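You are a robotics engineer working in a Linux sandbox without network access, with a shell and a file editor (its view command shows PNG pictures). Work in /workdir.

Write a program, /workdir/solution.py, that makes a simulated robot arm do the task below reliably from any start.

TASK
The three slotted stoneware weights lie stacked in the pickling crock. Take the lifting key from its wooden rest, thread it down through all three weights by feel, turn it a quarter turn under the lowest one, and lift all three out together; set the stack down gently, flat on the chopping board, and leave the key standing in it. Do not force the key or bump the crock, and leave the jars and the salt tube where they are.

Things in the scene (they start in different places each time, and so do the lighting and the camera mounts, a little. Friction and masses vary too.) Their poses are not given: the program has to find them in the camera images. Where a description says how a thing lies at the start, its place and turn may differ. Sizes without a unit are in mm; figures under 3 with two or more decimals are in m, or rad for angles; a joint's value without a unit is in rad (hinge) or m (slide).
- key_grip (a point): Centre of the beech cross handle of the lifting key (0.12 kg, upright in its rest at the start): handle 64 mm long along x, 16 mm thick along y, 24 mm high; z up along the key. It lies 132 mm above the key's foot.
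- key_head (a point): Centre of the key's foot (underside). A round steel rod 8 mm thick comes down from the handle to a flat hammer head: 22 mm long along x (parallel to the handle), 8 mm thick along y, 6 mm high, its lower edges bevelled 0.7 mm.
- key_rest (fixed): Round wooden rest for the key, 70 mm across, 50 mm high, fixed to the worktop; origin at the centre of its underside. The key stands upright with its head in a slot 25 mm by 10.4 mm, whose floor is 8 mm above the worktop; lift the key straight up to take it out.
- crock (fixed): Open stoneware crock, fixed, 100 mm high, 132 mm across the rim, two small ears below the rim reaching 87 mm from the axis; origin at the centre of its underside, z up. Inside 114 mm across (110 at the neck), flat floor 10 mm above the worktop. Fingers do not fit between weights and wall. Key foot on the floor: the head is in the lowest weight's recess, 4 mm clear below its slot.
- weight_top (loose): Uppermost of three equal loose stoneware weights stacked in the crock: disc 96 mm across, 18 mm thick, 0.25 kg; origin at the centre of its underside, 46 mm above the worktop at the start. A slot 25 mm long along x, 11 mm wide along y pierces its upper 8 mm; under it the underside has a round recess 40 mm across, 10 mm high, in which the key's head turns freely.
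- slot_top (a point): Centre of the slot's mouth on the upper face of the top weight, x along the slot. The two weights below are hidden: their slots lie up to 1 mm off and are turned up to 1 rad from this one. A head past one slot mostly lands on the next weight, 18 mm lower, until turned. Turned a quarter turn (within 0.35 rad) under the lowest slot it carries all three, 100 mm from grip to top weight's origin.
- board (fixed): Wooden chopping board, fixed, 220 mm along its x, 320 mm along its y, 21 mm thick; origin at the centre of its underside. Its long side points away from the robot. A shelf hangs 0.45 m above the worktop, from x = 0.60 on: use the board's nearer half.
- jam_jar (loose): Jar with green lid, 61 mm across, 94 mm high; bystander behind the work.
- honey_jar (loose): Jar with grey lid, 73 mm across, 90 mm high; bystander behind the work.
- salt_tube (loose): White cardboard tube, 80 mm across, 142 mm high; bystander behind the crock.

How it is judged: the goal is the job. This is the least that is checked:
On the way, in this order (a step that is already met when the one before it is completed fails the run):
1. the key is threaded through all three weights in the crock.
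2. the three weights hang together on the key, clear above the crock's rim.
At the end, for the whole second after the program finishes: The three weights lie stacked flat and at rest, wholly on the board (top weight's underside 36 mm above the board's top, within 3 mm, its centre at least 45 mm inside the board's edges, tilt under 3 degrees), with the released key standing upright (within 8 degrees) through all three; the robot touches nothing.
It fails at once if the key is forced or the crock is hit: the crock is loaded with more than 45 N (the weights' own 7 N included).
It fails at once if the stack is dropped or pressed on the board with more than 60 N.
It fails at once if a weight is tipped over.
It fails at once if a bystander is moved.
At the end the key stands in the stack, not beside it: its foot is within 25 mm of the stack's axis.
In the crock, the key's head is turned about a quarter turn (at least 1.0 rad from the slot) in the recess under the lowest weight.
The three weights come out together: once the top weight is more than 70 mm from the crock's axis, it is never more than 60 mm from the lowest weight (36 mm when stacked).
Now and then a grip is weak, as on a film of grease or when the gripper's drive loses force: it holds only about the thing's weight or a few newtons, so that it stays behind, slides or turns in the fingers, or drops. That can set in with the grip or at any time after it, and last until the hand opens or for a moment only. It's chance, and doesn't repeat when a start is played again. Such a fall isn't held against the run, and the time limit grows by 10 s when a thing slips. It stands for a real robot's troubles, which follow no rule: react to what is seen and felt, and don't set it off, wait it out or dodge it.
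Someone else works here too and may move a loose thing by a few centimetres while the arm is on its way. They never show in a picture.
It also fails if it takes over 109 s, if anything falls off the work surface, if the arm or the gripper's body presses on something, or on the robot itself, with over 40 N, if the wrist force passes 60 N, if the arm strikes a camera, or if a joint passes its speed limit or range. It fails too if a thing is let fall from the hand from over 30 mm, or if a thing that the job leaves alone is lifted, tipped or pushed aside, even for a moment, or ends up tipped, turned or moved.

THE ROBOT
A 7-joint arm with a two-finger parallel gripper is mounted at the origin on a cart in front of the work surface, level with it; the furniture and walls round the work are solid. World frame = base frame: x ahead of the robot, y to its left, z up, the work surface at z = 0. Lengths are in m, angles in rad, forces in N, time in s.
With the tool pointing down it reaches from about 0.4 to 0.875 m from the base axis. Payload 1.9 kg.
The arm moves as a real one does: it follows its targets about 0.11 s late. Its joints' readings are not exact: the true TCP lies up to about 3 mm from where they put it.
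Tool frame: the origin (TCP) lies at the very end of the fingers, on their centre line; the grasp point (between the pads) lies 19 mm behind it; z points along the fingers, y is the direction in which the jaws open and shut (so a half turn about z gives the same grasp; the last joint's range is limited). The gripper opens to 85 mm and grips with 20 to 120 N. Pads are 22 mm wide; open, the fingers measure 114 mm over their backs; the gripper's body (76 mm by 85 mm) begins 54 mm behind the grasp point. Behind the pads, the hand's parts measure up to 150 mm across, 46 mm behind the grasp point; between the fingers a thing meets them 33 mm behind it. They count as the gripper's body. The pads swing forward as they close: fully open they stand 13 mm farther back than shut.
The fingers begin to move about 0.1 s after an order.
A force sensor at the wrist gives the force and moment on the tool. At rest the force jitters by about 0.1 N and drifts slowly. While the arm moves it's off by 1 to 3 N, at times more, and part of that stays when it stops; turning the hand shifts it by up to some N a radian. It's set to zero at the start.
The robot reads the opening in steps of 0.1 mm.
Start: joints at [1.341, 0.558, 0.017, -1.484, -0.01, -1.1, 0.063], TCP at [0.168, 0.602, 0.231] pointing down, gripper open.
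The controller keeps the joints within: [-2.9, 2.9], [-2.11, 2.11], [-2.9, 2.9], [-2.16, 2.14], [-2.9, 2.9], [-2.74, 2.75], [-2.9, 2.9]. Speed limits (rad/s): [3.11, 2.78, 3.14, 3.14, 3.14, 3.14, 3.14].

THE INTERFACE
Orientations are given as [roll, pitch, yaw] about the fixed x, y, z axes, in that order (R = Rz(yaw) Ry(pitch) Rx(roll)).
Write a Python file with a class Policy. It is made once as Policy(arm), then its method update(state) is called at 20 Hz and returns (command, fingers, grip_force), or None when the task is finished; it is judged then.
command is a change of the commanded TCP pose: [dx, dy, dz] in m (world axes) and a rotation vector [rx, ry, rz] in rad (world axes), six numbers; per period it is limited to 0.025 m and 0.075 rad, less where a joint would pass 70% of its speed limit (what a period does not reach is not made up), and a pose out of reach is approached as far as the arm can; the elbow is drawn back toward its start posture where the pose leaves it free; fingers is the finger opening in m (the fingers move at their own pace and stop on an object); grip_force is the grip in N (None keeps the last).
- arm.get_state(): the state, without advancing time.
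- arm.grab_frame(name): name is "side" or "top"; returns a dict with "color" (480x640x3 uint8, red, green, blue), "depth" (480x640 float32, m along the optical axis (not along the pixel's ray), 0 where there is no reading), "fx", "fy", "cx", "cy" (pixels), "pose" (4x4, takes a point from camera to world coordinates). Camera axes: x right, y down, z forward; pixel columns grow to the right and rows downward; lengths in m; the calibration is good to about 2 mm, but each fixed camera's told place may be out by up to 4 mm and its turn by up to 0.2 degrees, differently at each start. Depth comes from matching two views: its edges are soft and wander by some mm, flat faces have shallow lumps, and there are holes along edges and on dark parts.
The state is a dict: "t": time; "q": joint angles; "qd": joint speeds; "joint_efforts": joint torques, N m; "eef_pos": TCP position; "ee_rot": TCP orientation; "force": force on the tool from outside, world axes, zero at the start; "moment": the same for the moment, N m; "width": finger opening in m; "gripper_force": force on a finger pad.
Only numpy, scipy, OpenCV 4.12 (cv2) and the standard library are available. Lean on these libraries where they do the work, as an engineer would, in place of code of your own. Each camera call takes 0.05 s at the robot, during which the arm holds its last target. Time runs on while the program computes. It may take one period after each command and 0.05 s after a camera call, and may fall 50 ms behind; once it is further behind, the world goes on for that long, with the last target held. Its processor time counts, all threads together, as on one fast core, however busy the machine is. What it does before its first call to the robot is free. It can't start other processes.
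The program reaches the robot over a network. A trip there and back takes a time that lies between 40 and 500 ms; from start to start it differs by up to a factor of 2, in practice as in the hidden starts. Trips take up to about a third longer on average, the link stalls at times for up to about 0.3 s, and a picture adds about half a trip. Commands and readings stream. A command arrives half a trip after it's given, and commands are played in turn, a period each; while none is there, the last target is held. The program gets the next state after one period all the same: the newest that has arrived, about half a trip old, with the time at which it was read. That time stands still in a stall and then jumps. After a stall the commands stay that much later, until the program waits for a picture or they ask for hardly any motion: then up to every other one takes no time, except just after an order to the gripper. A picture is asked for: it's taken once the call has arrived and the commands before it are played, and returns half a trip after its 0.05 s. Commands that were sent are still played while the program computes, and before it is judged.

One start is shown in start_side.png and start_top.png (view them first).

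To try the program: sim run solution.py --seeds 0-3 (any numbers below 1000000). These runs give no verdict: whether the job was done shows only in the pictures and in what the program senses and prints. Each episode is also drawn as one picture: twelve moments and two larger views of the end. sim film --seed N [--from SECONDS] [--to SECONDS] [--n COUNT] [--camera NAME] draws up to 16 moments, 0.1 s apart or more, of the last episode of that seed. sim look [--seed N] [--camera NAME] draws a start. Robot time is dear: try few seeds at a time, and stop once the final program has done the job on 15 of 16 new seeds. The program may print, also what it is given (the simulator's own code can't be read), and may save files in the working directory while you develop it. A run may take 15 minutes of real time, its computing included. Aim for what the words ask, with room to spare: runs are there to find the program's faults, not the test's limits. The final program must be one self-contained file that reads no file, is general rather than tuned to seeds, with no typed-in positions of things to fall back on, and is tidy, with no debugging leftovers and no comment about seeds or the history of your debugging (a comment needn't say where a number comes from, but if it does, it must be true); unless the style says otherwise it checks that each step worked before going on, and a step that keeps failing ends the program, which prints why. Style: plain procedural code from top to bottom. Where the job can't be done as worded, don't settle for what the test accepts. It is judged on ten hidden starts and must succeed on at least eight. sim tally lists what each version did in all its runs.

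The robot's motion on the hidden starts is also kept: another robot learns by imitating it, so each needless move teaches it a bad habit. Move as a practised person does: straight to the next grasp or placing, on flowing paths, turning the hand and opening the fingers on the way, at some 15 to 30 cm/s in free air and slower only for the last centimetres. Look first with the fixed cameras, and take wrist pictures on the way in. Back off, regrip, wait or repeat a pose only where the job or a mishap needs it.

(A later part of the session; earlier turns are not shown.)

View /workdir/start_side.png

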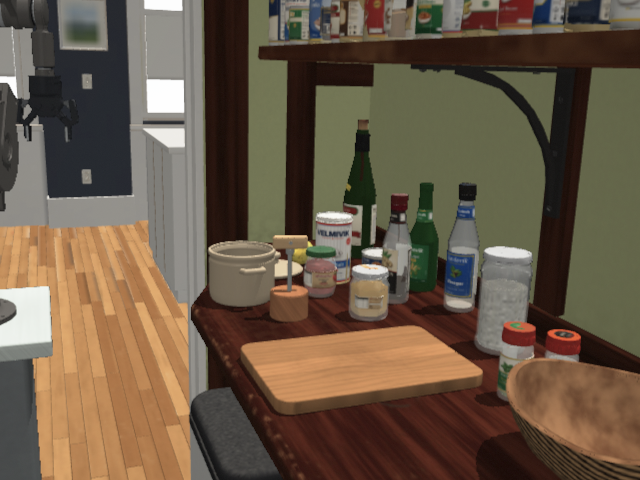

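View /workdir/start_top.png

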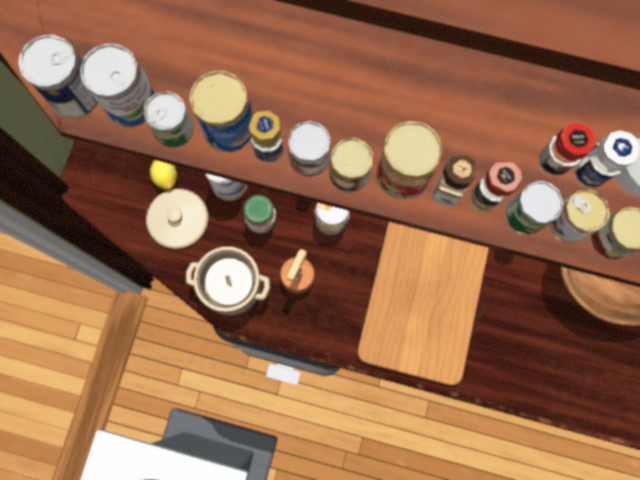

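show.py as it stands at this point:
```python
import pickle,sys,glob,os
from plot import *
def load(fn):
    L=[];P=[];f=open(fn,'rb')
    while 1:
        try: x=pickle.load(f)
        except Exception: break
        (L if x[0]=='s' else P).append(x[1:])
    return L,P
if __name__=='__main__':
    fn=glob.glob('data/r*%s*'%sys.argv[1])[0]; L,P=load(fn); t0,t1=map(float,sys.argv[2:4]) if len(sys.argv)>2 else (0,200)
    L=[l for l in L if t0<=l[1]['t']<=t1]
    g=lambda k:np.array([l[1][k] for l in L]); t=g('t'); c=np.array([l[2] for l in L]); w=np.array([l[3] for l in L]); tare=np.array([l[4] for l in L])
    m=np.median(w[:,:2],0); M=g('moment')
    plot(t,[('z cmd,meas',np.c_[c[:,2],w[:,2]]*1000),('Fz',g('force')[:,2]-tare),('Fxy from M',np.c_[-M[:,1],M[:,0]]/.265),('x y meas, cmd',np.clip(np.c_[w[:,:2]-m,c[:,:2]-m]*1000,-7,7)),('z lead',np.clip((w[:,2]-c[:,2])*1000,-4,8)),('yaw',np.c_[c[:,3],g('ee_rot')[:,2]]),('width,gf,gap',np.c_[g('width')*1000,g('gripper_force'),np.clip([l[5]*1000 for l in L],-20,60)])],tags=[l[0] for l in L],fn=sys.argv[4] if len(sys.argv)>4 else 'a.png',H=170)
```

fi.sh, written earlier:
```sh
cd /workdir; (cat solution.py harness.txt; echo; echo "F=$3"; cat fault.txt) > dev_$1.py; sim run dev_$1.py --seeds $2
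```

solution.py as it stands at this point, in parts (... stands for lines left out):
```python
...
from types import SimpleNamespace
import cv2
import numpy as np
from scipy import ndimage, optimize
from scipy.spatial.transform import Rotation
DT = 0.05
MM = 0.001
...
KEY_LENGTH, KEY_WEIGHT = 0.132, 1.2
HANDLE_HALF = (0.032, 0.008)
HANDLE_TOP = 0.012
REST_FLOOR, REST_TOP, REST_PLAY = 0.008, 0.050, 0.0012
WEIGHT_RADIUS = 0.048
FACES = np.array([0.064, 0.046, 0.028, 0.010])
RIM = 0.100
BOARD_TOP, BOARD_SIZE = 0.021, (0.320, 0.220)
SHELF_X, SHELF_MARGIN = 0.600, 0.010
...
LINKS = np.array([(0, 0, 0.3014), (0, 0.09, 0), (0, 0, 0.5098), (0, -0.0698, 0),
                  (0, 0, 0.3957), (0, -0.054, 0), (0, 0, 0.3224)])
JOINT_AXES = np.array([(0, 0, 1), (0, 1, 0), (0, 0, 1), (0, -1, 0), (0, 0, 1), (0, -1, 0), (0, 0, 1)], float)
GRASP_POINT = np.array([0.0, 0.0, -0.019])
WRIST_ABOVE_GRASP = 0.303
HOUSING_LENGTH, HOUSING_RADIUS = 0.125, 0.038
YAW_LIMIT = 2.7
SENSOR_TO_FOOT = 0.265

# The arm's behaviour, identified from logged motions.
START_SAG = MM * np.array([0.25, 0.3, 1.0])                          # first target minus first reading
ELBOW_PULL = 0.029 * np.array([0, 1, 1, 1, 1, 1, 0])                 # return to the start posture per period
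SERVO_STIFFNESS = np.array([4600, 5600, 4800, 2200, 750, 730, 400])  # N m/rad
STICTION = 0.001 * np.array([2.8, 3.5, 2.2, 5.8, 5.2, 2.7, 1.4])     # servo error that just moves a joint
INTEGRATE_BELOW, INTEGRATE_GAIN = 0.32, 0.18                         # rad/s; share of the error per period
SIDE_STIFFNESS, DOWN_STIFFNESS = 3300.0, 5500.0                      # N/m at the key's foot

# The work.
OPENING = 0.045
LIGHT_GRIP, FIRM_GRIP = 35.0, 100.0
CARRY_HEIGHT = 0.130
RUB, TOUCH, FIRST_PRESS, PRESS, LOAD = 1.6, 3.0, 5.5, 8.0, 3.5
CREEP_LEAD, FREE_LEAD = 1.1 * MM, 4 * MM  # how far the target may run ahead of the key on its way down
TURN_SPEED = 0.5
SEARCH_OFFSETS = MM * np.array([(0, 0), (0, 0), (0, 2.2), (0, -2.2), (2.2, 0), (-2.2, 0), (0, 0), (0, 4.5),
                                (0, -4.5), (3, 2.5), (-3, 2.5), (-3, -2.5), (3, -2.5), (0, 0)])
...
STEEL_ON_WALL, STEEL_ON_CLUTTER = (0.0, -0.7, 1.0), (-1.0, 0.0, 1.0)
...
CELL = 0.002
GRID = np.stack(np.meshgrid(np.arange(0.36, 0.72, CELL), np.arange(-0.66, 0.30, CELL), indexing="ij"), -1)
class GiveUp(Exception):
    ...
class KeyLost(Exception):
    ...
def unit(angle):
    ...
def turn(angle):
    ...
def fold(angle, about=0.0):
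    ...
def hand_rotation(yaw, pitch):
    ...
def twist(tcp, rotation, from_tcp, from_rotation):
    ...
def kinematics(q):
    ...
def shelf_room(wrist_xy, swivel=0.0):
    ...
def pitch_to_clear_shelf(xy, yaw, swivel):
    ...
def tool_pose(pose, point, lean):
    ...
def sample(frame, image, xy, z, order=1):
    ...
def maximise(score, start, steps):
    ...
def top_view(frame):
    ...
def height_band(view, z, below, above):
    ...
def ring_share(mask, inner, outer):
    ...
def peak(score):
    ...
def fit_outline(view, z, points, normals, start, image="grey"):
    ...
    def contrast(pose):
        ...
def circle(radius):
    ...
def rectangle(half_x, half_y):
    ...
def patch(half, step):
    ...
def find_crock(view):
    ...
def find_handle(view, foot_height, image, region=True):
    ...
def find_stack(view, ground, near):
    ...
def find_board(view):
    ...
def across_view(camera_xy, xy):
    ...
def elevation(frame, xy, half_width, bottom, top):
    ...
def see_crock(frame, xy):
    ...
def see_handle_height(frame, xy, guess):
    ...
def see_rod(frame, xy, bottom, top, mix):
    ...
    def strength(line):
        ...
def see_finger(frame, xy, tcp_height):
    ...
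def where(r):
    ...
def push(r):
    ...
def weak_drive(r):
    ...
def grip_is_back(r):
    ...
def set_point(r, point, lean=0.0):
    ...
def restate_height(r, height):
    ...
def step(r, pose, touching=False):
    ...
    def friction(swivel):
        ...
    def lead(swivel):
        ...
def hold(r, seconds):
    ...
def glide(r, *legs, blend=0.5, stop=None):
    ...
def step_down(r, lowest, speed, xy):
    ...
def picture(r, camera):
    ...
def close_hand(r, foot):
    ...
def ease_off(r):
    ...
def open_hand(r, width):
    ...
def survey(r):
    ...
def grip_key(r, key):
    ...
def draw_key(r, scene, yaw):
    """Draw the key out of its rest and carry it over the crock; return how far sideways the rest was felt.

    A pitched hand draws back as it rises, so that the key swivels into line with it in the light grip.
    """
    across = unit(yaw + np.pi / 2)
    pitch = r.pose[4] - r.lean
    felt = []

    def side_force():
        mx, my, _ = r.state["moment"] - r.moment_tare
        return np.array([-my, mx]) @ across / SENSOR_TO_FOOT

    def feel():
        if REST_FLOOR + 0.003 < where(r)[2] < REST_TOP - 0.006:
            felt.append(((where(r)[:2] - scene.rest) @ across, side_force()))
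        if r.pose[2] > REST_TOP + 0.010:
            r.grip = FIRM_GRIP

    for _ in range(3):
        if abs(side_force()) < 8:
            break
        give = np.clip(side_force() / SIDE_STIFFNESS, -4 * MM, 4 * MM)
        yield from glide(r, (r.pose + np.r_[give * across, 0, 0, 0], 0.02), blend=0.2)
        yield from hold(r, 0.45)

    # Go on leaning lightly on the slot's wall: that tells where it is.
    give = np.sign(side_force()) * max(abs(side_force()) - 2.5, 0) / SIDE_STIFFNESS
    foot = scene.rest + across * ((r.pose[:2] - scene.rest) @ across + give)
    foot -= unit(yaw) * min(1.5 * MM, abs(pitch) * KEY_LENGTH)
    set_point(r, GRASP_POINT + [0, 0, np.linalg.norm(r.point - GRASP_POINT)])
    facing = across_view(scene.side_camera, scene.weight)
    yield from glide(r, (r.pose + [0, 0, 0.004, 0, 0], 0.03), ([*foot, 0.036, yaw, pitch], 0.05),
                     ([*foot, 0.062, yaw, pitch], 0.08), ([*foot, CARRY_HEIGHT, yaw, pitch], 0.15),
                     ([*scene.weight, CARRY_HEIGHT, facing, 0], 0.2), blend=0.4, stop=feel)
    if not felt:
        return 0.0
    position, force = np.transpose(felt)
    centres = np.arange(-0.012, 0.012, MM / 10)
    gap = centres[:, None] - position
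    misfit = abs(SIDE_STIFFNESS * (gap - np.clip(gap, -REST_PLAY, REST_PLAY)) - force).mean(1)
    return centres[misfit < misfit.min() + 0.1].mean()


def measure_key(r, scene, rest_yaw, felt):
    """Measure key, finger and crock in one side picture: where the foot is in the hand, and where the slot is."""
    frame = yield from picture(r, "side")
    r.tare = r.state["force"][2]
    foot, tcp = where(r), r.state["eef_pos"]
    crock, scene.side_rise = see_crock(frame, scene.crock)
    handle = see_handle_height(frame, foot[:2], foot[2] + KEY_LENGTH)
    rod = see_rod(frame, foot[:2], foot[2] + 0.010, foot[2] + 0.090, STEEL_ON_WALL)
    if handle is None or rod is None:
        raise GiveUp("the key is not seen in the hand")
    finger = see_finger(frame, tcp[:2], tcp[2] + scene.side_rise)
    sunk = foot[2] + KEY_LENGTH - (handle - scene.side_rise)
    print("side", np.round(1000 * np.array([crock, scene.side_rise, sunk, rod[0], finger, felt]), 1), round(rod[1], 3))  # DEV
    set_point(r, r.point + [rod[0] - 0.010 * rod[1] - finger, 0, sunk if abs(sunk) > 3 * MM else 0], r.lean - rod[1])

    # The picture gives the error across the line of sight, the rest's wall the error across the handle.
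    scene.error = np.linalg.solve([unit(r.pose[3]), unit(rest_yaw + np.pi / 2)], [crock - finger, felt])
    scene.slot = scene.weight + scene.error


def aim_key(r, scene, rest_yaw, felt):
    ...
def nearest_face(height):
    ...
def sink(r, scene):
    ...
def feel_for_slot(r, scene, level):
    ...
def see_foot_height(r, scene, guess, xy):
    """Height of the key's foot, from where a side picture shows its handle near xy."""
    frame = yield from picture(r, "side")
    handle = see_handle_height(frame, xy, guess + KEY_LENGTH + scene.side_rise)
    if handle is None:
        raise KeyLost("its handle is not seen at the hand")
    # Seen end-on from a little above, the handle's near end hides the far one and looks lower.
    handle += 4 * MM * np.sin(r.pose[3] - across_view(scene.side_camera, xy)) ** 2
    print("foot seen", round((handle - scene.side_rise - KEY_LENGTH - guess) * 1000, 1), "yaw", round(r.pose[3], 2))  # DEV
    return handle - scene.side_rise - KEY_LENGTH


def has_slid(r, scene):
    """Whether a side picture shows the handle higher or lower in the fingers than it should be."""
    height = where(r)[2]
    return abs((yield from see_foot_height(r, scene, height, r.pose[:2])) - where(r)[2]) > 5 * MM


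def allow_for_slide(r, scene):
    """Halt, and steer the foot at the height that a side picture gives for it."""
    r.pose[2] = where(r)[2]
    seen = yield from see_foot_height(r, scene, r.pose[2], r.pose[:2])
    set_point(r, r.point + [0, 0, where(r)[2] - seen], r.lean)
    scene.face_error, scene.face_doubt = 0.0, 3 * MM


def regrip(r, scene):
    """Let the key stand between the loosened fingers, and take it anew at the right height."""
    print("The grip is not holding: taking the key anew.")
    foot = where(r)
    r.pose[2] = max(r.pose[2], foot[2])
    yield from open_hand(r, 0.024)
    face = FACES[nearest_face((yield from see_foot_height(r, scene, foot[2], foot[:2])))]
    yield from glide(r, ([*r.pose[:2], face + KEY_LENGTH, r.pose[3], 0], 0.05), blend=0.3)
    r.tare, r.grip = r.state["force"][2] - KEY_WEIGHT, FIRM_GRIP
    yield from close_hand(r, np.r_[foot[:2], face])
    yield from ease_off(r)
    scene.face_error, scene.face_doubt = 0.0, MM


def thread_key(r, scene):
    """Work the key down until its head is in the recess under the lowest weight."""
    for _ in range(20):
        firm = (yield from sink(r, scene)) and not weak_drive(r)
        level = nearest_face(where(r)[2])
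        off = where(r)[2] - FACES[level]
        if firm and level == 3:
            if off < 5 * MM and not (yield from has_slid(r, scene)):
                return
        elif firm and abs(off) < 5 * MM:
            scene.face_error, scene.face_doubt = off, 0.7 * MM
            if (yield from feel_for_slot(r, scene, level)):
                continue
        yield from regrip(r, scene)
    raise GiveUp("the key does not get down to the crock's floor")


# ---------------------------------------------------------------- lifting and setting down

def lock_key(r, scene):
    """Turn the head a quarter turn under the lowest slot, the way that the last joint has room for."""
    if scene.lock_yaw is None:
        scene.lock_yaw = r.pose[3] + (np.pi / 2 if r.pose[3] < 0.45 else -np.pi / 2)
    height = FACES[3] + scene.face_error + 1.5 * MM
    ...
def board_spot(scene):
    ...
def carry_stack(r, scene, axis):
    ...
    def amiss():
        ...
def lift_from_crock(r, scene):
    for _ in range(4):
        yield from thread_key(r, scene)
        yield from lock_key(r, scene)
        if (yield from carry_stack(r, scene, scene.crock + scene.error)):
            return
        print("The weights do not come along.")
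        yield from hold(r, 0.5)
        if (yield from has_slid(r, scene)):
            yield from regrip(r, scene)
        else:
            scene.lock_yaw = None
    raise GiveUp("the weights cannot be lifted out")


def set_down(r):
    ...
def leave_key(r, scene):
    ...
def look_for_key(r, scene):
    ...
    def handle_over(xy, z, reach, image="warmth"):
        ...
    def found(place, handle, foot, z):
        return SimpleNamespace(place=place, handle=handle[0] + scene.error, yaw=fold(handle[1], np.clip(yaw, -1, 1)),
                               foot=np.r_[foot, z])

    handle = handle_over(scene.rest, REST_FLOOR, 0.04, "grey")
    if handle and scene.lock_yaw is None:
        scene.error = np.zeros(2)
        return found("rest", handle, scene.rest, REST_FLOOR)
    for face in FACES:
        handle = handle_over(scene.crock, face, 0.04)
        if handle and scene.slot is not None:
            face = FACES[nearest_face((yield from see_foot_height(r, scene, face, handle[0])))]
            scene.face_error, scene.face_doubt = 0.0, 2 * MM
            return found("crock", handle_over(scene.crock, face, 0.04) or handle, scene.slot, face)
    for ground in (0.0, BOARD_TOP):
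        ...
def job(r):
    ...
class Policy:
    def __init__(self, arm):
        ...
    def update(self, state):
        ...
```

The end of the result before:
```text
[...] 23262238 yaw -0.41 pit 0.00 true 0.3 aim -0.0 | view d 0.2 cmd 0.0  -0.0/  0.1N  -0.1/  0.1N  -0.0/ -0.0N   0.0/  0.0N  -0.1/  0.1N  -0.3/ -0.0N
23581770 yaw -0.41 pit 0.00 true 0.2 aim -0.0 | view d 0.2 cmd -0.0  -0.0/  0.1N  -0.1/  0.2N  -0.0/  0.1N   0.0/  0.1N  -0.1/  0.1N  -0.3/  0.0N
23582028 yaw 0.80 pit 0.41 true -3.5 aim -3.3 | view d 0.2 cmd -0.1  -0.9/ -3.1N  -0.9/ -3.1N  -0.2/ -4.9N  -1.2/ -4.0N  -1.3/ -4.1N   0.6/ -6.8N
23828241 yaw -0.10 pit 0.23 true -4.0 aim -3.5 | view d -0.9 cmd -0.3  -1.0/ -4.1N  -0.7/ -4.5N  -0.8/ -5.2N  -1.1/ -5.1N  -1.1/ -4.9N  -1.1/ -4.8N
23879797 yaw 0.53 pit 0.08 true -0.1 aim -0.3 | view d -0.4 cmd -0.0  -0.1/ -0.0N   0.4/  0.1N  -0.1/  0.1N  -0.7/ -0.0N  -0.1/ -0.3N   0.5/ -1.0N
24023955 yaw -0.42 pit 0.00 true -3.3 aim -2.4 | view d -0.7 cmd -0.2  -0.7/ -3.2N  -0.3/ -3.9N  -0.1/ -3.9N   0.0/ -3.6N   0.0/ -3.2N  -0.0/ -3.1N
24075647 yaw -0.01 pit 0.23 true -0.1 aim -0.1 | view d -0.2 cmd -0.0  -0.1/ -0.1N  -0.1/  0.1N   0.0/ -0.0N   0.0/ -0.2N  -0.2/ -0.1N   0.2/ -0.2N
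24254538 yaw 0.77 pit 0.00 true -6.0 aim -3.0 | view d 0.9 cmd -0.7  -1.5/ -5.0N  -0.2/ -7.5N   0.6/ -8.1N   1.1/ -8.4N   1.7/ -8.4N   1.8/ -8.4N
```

```bash
cd /workdir && python3 - <<'E'
s=open('solution.py').read()
def rep(a,b):
    global s
    assert s.count(a)==1,(a,s.count(a))
    s=s.replace(a,b)
rep("= 3300.0, 5500.0","= 2700.0, 5500.0")
rep('''        if REST_FLOOR + 0.003 < where(r)[2] < REST_TOP - 0.006:
''','''        # A side force over 6 N pries the light grip open and no longer measures the offset.
        if not felt or where(r)[2] < REST_TOP - 0.006 and abs(side_force()) < 6:
''')
rep("max(abs(side_force()) - 2.5, 0)","max(abs(side_force()) - 1.5, 0)")
rep('''    if not felt:
        return 0.0
''','')
rep("handle += 4 * MM * np.sin(","handle += MM + 4 * MM * np.sin(")
rep("    # Seen end-on from a little above, the handle's near end hides the far one and looks lower.\n","    # Seen from a little above, the handle looks lower than it is, most of all end-on.\n")
a=s.index("def regrip"); b=s.index("def thread_key")
s=s[:a]+'''def regrip(r, scene):
    """Let the key stand between the loosened fingers, and take it anew at the right height."""
    print("The key has slid: taking it anew.")
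    foot = where(r)
    r.pose[2] = max(r.pose[2], foot[2])
    yield from open_hand(r, 0.024)
    face = FACES[nearest_face((yield from see_foot_height(r, scene, foot[2], foot[:2])))]
    yield from glide(r, ([*r.pose[:2], face + KEY_LENGTH, r.pose[3], 0], 0.05), blend=0.3)
    yield from close_hand(r, np.r_[foot[:2], face])
    yield from ease_off(r)
    scene.face_error, scene.face_doubt = 0.0, MM


def renew_grip(r, scene):
    """Open and shut the fingers where they are, too briefly for a key that stands on a weight to topple."""
    r.press = 0.0
    yield from allow_for_slide(r, scene)
    if abs(r.point[2] - GRASP_POINT[2] - KEY_LENGTH) > 0.016:
        yield from regrip(r, scene)
        return
    print("The grip is not holding: renewing it.")
    for r.fingers in (0.017, 0.019, 0.0, 0.0, 0.0, 0.0):
        yield from step(r, r.pose)
    yield from ease_off(r)
    r.weak = False


'''+s[b:]
rep('''                continue
        yield from regrip(r, scene)
''','''                continue
        yield from (regrip if level == 3 else renew_grip)(r, scene)
''')
rep('''            return found("crock", handle_over(scene.crock, face, 0.04) or handle, scene.slot, face)
''','''            handle = handle_over(scene.crock, face, 0.04) or handle
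            if np.linalg.norm(handle[0] + scene.error - scene.slot) > 0.020:
                raise GiveUp("the key has toppled in the crock")
            return found("crock", handle, scene.slot, face)
''')
open('solution.py','w').write(s)
E
bash fi.sh j 28-29 "dict(phase='feel_for_slot',when=lambda r:True,dur=60,width=.01585,grease=False,out=1)"
bash fi.sh b 26 "dict(phase='feel_for_slot',when=lambda r:r.pose[2]<.05,dur=60,width=.01595,grease=True,out=1)"
```

```text
seed 28: ran (38.75 s, 0.12 s of it while the program computed)
  peaks (forces smoothed over 0.04 s; joint_speed as a share of its limit): {'wrist_N': 19.71, 'joint_speed': 0.32}
  printed:
    /workdir/data/r24584213.pkl
    side [-0.  -3.4  0.1  0.  -3.5 -2.6] 0.0
    FAULT on 14.0167
    foot seen 2.6 yaw 0.43
    The grip is not holding: renewing it.
    FAULT off 14.525
    through 1 19.7 tries 1 [-0.4  0.5] 0.66 4.4
    The key has slid: taking it anew.
    foot seen -5.5 yaw 0.66
    foot seen 1.5 yaw 0.66
    end [-0.00050363  0.00015772]
seed 29: ran (38.23 s, 0.1 s of it while the program computed)
  peaks (forces smoothed over 0.04 s; joint_speed as a share of its limit): {'wrist_N': 27.17, 'joint_speed': 0.45}
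  printed:
    /workdir/data/r24584674.pkl
    side [ 5.   1.4  3.9 -5.7 -1.  -4. ] 0.043
    FAULT on 15.7833
    foot seen 4.5 yaw -0.2
    The grip is not holding: renewing it.
    FAULT off 16.325
    through 1 21.5 tries 1 [-0.3  0.5] -0.25 1.5
    through 1 21.9 tries 1 [-1.5 -0.9] -0.33 1.2
    through 1 22.2 tries 1 [-1.5 -1.1] -0.35 0.2
    through 2 24.5 tries 0 [ 0.3 -0.3] -0.45 1.5
    foot seen -0.3 yaw -0.45
    end [-0.00050903  0.00035045]
seed 28 drawn, picture: /workdir/pics/film_46_28.png
seed 29 drawn, picture: /workdir/pics/film_46_29.png
2 run
seed 26: ran (39.21 s, 0.17 s of it while the program computed)
  peaks (forces smoothed over 0.04 s; joint_speed as a share of its limit): {'wrist_N': 21.67, 'joint_speed': 0.45}
  printed:
    /workdir/data/r24643634.pkl
    side [-0.  -2.6  0.4 -6.2 -5.  -4.6] 0.01
    FAULT on 13.7667
    through 1 14.9 tries 0 [-0.2  0. ] 0.38 0.1
    through 2 18.9 tries 0 [0.1 0. ] -0.67 -0.6
    foot seen 1.2 yaw -0.67
    The weights do not come along.
    foot seen -23.2 yaw 0.91
    The key has slid: taking it anew.
    FAULT off 24.8167
    foot seen -24.2 yaw 0.91
    foot seen 1.8 yaw 0.91
    end [-0.003  0.   ]
seed 26 drawn, picture: /workdir/pics/film_47_26.png
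1 run
```

```bash
cd /workdir && python3 show.py 24584213 13 30; python3 show.py 24584674 4 26 b.png
```

View /workdir/a.png

View /workdir/b.png

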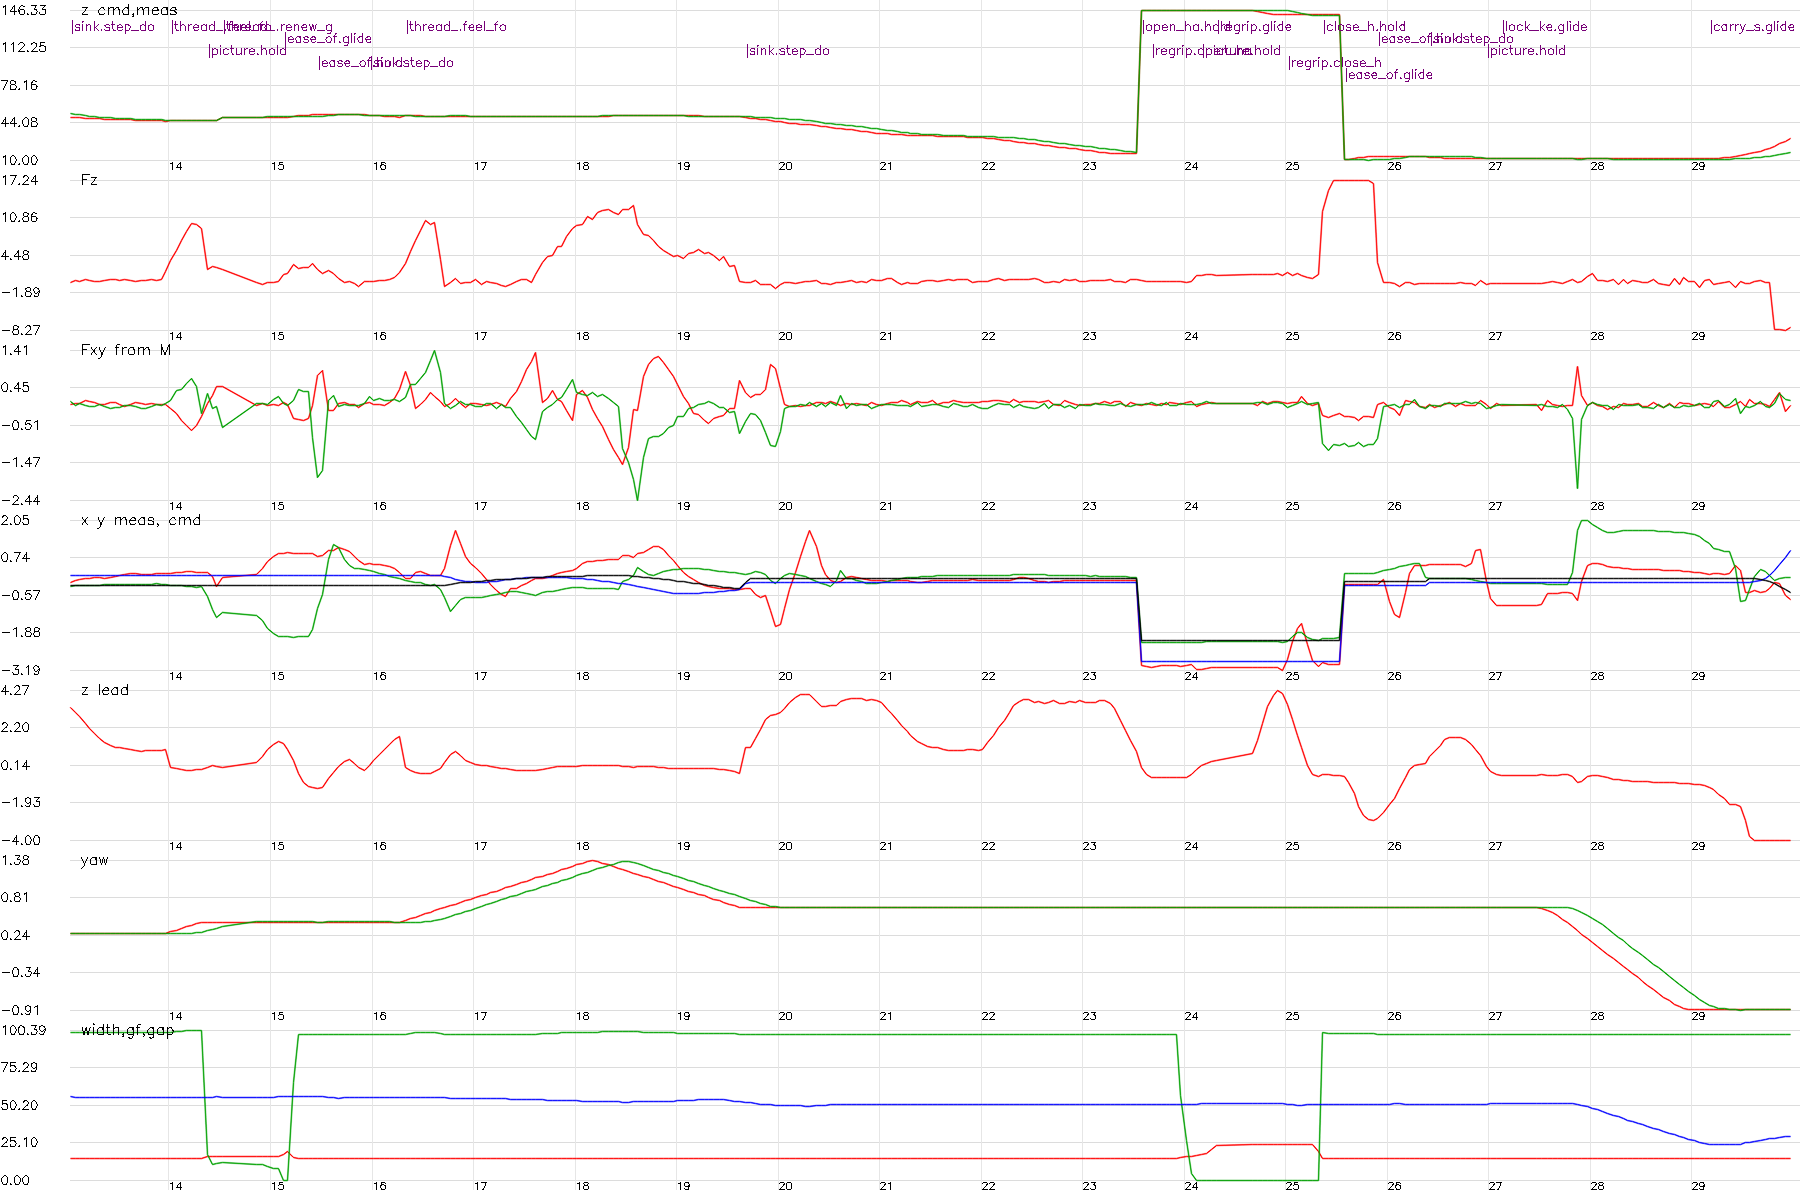

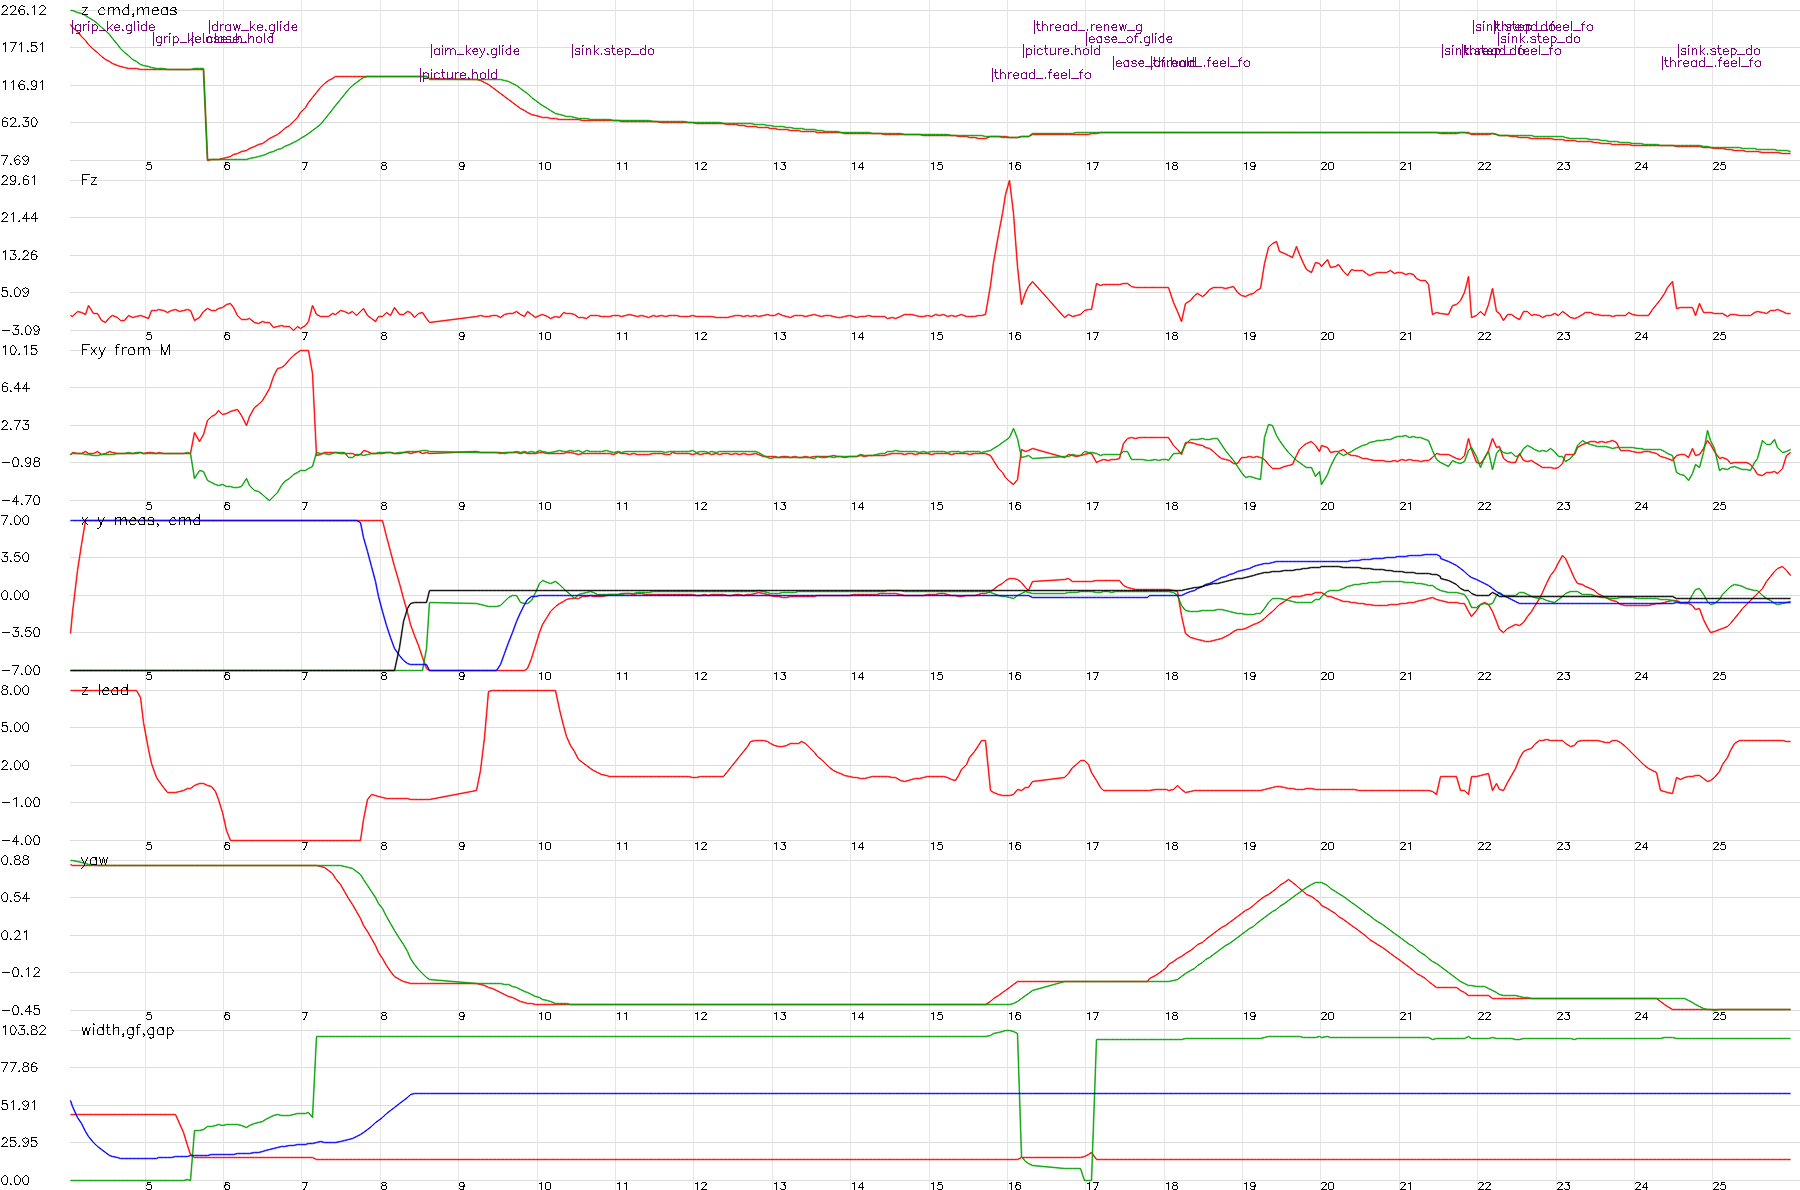

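```bash
cd /workdir && python3 - <<'E'
s=open('solution.py').read()
def rep(a,b):
    global s
    assert s.count(a)==1,(a,s.count(a))
    s=s.replace(a,b)
rep('''r.lean - rod[1])
''','''r.lean - rod[1])
    scene.face_doubt = 2 * MM + min(abs(sunk), 2.5 * MM)
''')
a=s.index("def renew_grip"); b=s.index("# ---------------------------------------------------------------- lifting")
s=s[:a]+'''def renew_grip(r, scene):
    """Open and shut the fingers where they are, too briefly for a key that stands on a weight to topple."""
    print("The grip is not holding: renewing it.")
    r.press, r.pose[2] = 0.0, where(r)[2]
    for r.fingers in (0.0, 0.017, 0.019, 0.0, 0.0):
        yield from step(r, r.pose)
    face = FACES[nearest_face((yield from see_foot_height(r, scene, r.pose[2], r.pose[:2])))]
    set_point(r, r.point + [0, 0, where(r)[2] - face], r.lean)
    r.weak, scene.face_error, scene.face_doubt = False, 0.0, 2 * MM
    if abs(r.point[2] - GRASP_POINT[2] - KEY_LENGTH) > 0.016:
        yield from regrip(r, scene)
    else:
        yield from ease_off(r)


def thread_key(r, scene):
    """Work the key down until its head is in the recess under the lowest weight."""
    for _ in range(20):
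        firm = (yield from sink(r, scene)) and not weak_drive(r)
        level = nearest_face(where(r)[2])
        off = where(r)[2] - FACES[level]
        if level == 3:
            if firm and off < scene.face_error + 4 * MM and not (yield from has_slid(r, scene)):
                return
            yield from regrip(r, scene)
            continue
        if firm and abs(off) < 5 * MM:
            scene.face_error, scene.face_doubt = off, 0.7 * MM
            if (yield from feel_for_slot(r, scene, level)):
                continue
        yield from renew_grip(r, scene)
    raise GiveUp("the key does not get down to the crock's floor")


'''+s[b:]
rep('''    return abs((yield from see_foot_height(r, scene, height, r.pose[:2])) - where(r)[2]) > 5 * MM''','''    seen = yield from see_foot_height(r, scene, height, r.pose[:2])
    return abs(seen + scene.face_error - where(r)[2]) > 5 * MM''')
rep("scene.face_error, scene.face_doubt = 0.0, 3 * MM","scene.face_error, scene.face_doubt = 0.0, 4 * MM")
open('solution.py','w').write(s)
E
bash fi.sh j 29 "dict(phase='feel_for_slot',when=lambda r:True,dur=60,width=.01585,grease=False,out=1)"
bash fi.sh b 30 "dict(phase='sink',when=lambda r:True,dur=60,width=.016,grease=True,out=1)"
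bash fi.sh k 31 "dict(phase='set_down',when=lambda r:r.pose[2]<.04,dur=60,width=.016,grease=True,out=1)"
```

```text
seed 29: ran (35.32 s, 0.39 s of it while the program computed)
  peaks (forces smoothed over 0.04 s; joint_speed as a share of its limit): {'wrist_N': 10.07, 'joint_speed': 0.45}
  printed:
    /workdir/data/r24728177.pkl
    side [ 5.   1.4  4.9 -6.2 -1.5 -3.9] 0.043
    The grip is not holding: renewing it.
    foot seen -9.4 yaw -0.4
    The key has slid: taking it anew.
    foot seen -15.9 yaw -0.4
    FAULT on 19.1667
    The grip is not holding: renewing it.
    FAULT off 19.6083
    foot seen -13.5 yaw -0.2
    The key has slid: taking it anew.
    foot seen 2.0 yaw -0.2
    foot seen 3.5 yaw -0.2
    The weights do not come along.
    foot seen 6.0 yaw 1.37
    The key has slid: taking it anew.
    foot seen -17.0 yaw 1.37
    Looking for the key: the fingers did not close on its handle.
    foot seen -3.5 yaw 1.37
    Stopped: the key has toppled in the crock.
seed 29 drawn, picture: /workdir/pics/film_48_29.png
1 run
seed 30: stopped at 5.06 s: the force at the wrist passed 60 N (5.06 s, 0.17 s of it while the program computed)
  peaks (forces smoothed over 0.04 s; joint_speed as a share of its limit): {'wrist_N': 63.07, 'joint_speed': 0.2}
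  printed:
    /workdir/data/r24788019.pkl
seed 30 drawn, picture: /workdir/pics/film_49_30.png
1 run
seed 31: ran (41.53 s, 0.14 s of it while the program computed)
  peaks (forces smoothed over 0.04 s; joint_speed as a share of its limit): {'wrist_N': 16.03, 'joint_speed': 0.51}
  printed:
    /workdir/data/r24800678.pkl
    side [ -7.4  -4.    2.5 -12.5  -5.5  -1.5] 0.025
    through 1 17.7 tries 0 [-0.1  0.2] -0.18 2.0
    through 2 26.9 tries 1 [-0.2  0.5] 0.4 2.1
    foot seen -1.0 yaw 0.4
    FAULT on 35.475
    FAULT off 38.425
    end [-0.00196868 -0.01573189]
seed 31 drawn, picture: /workdir/pics/film_50_31.png
1 run
```

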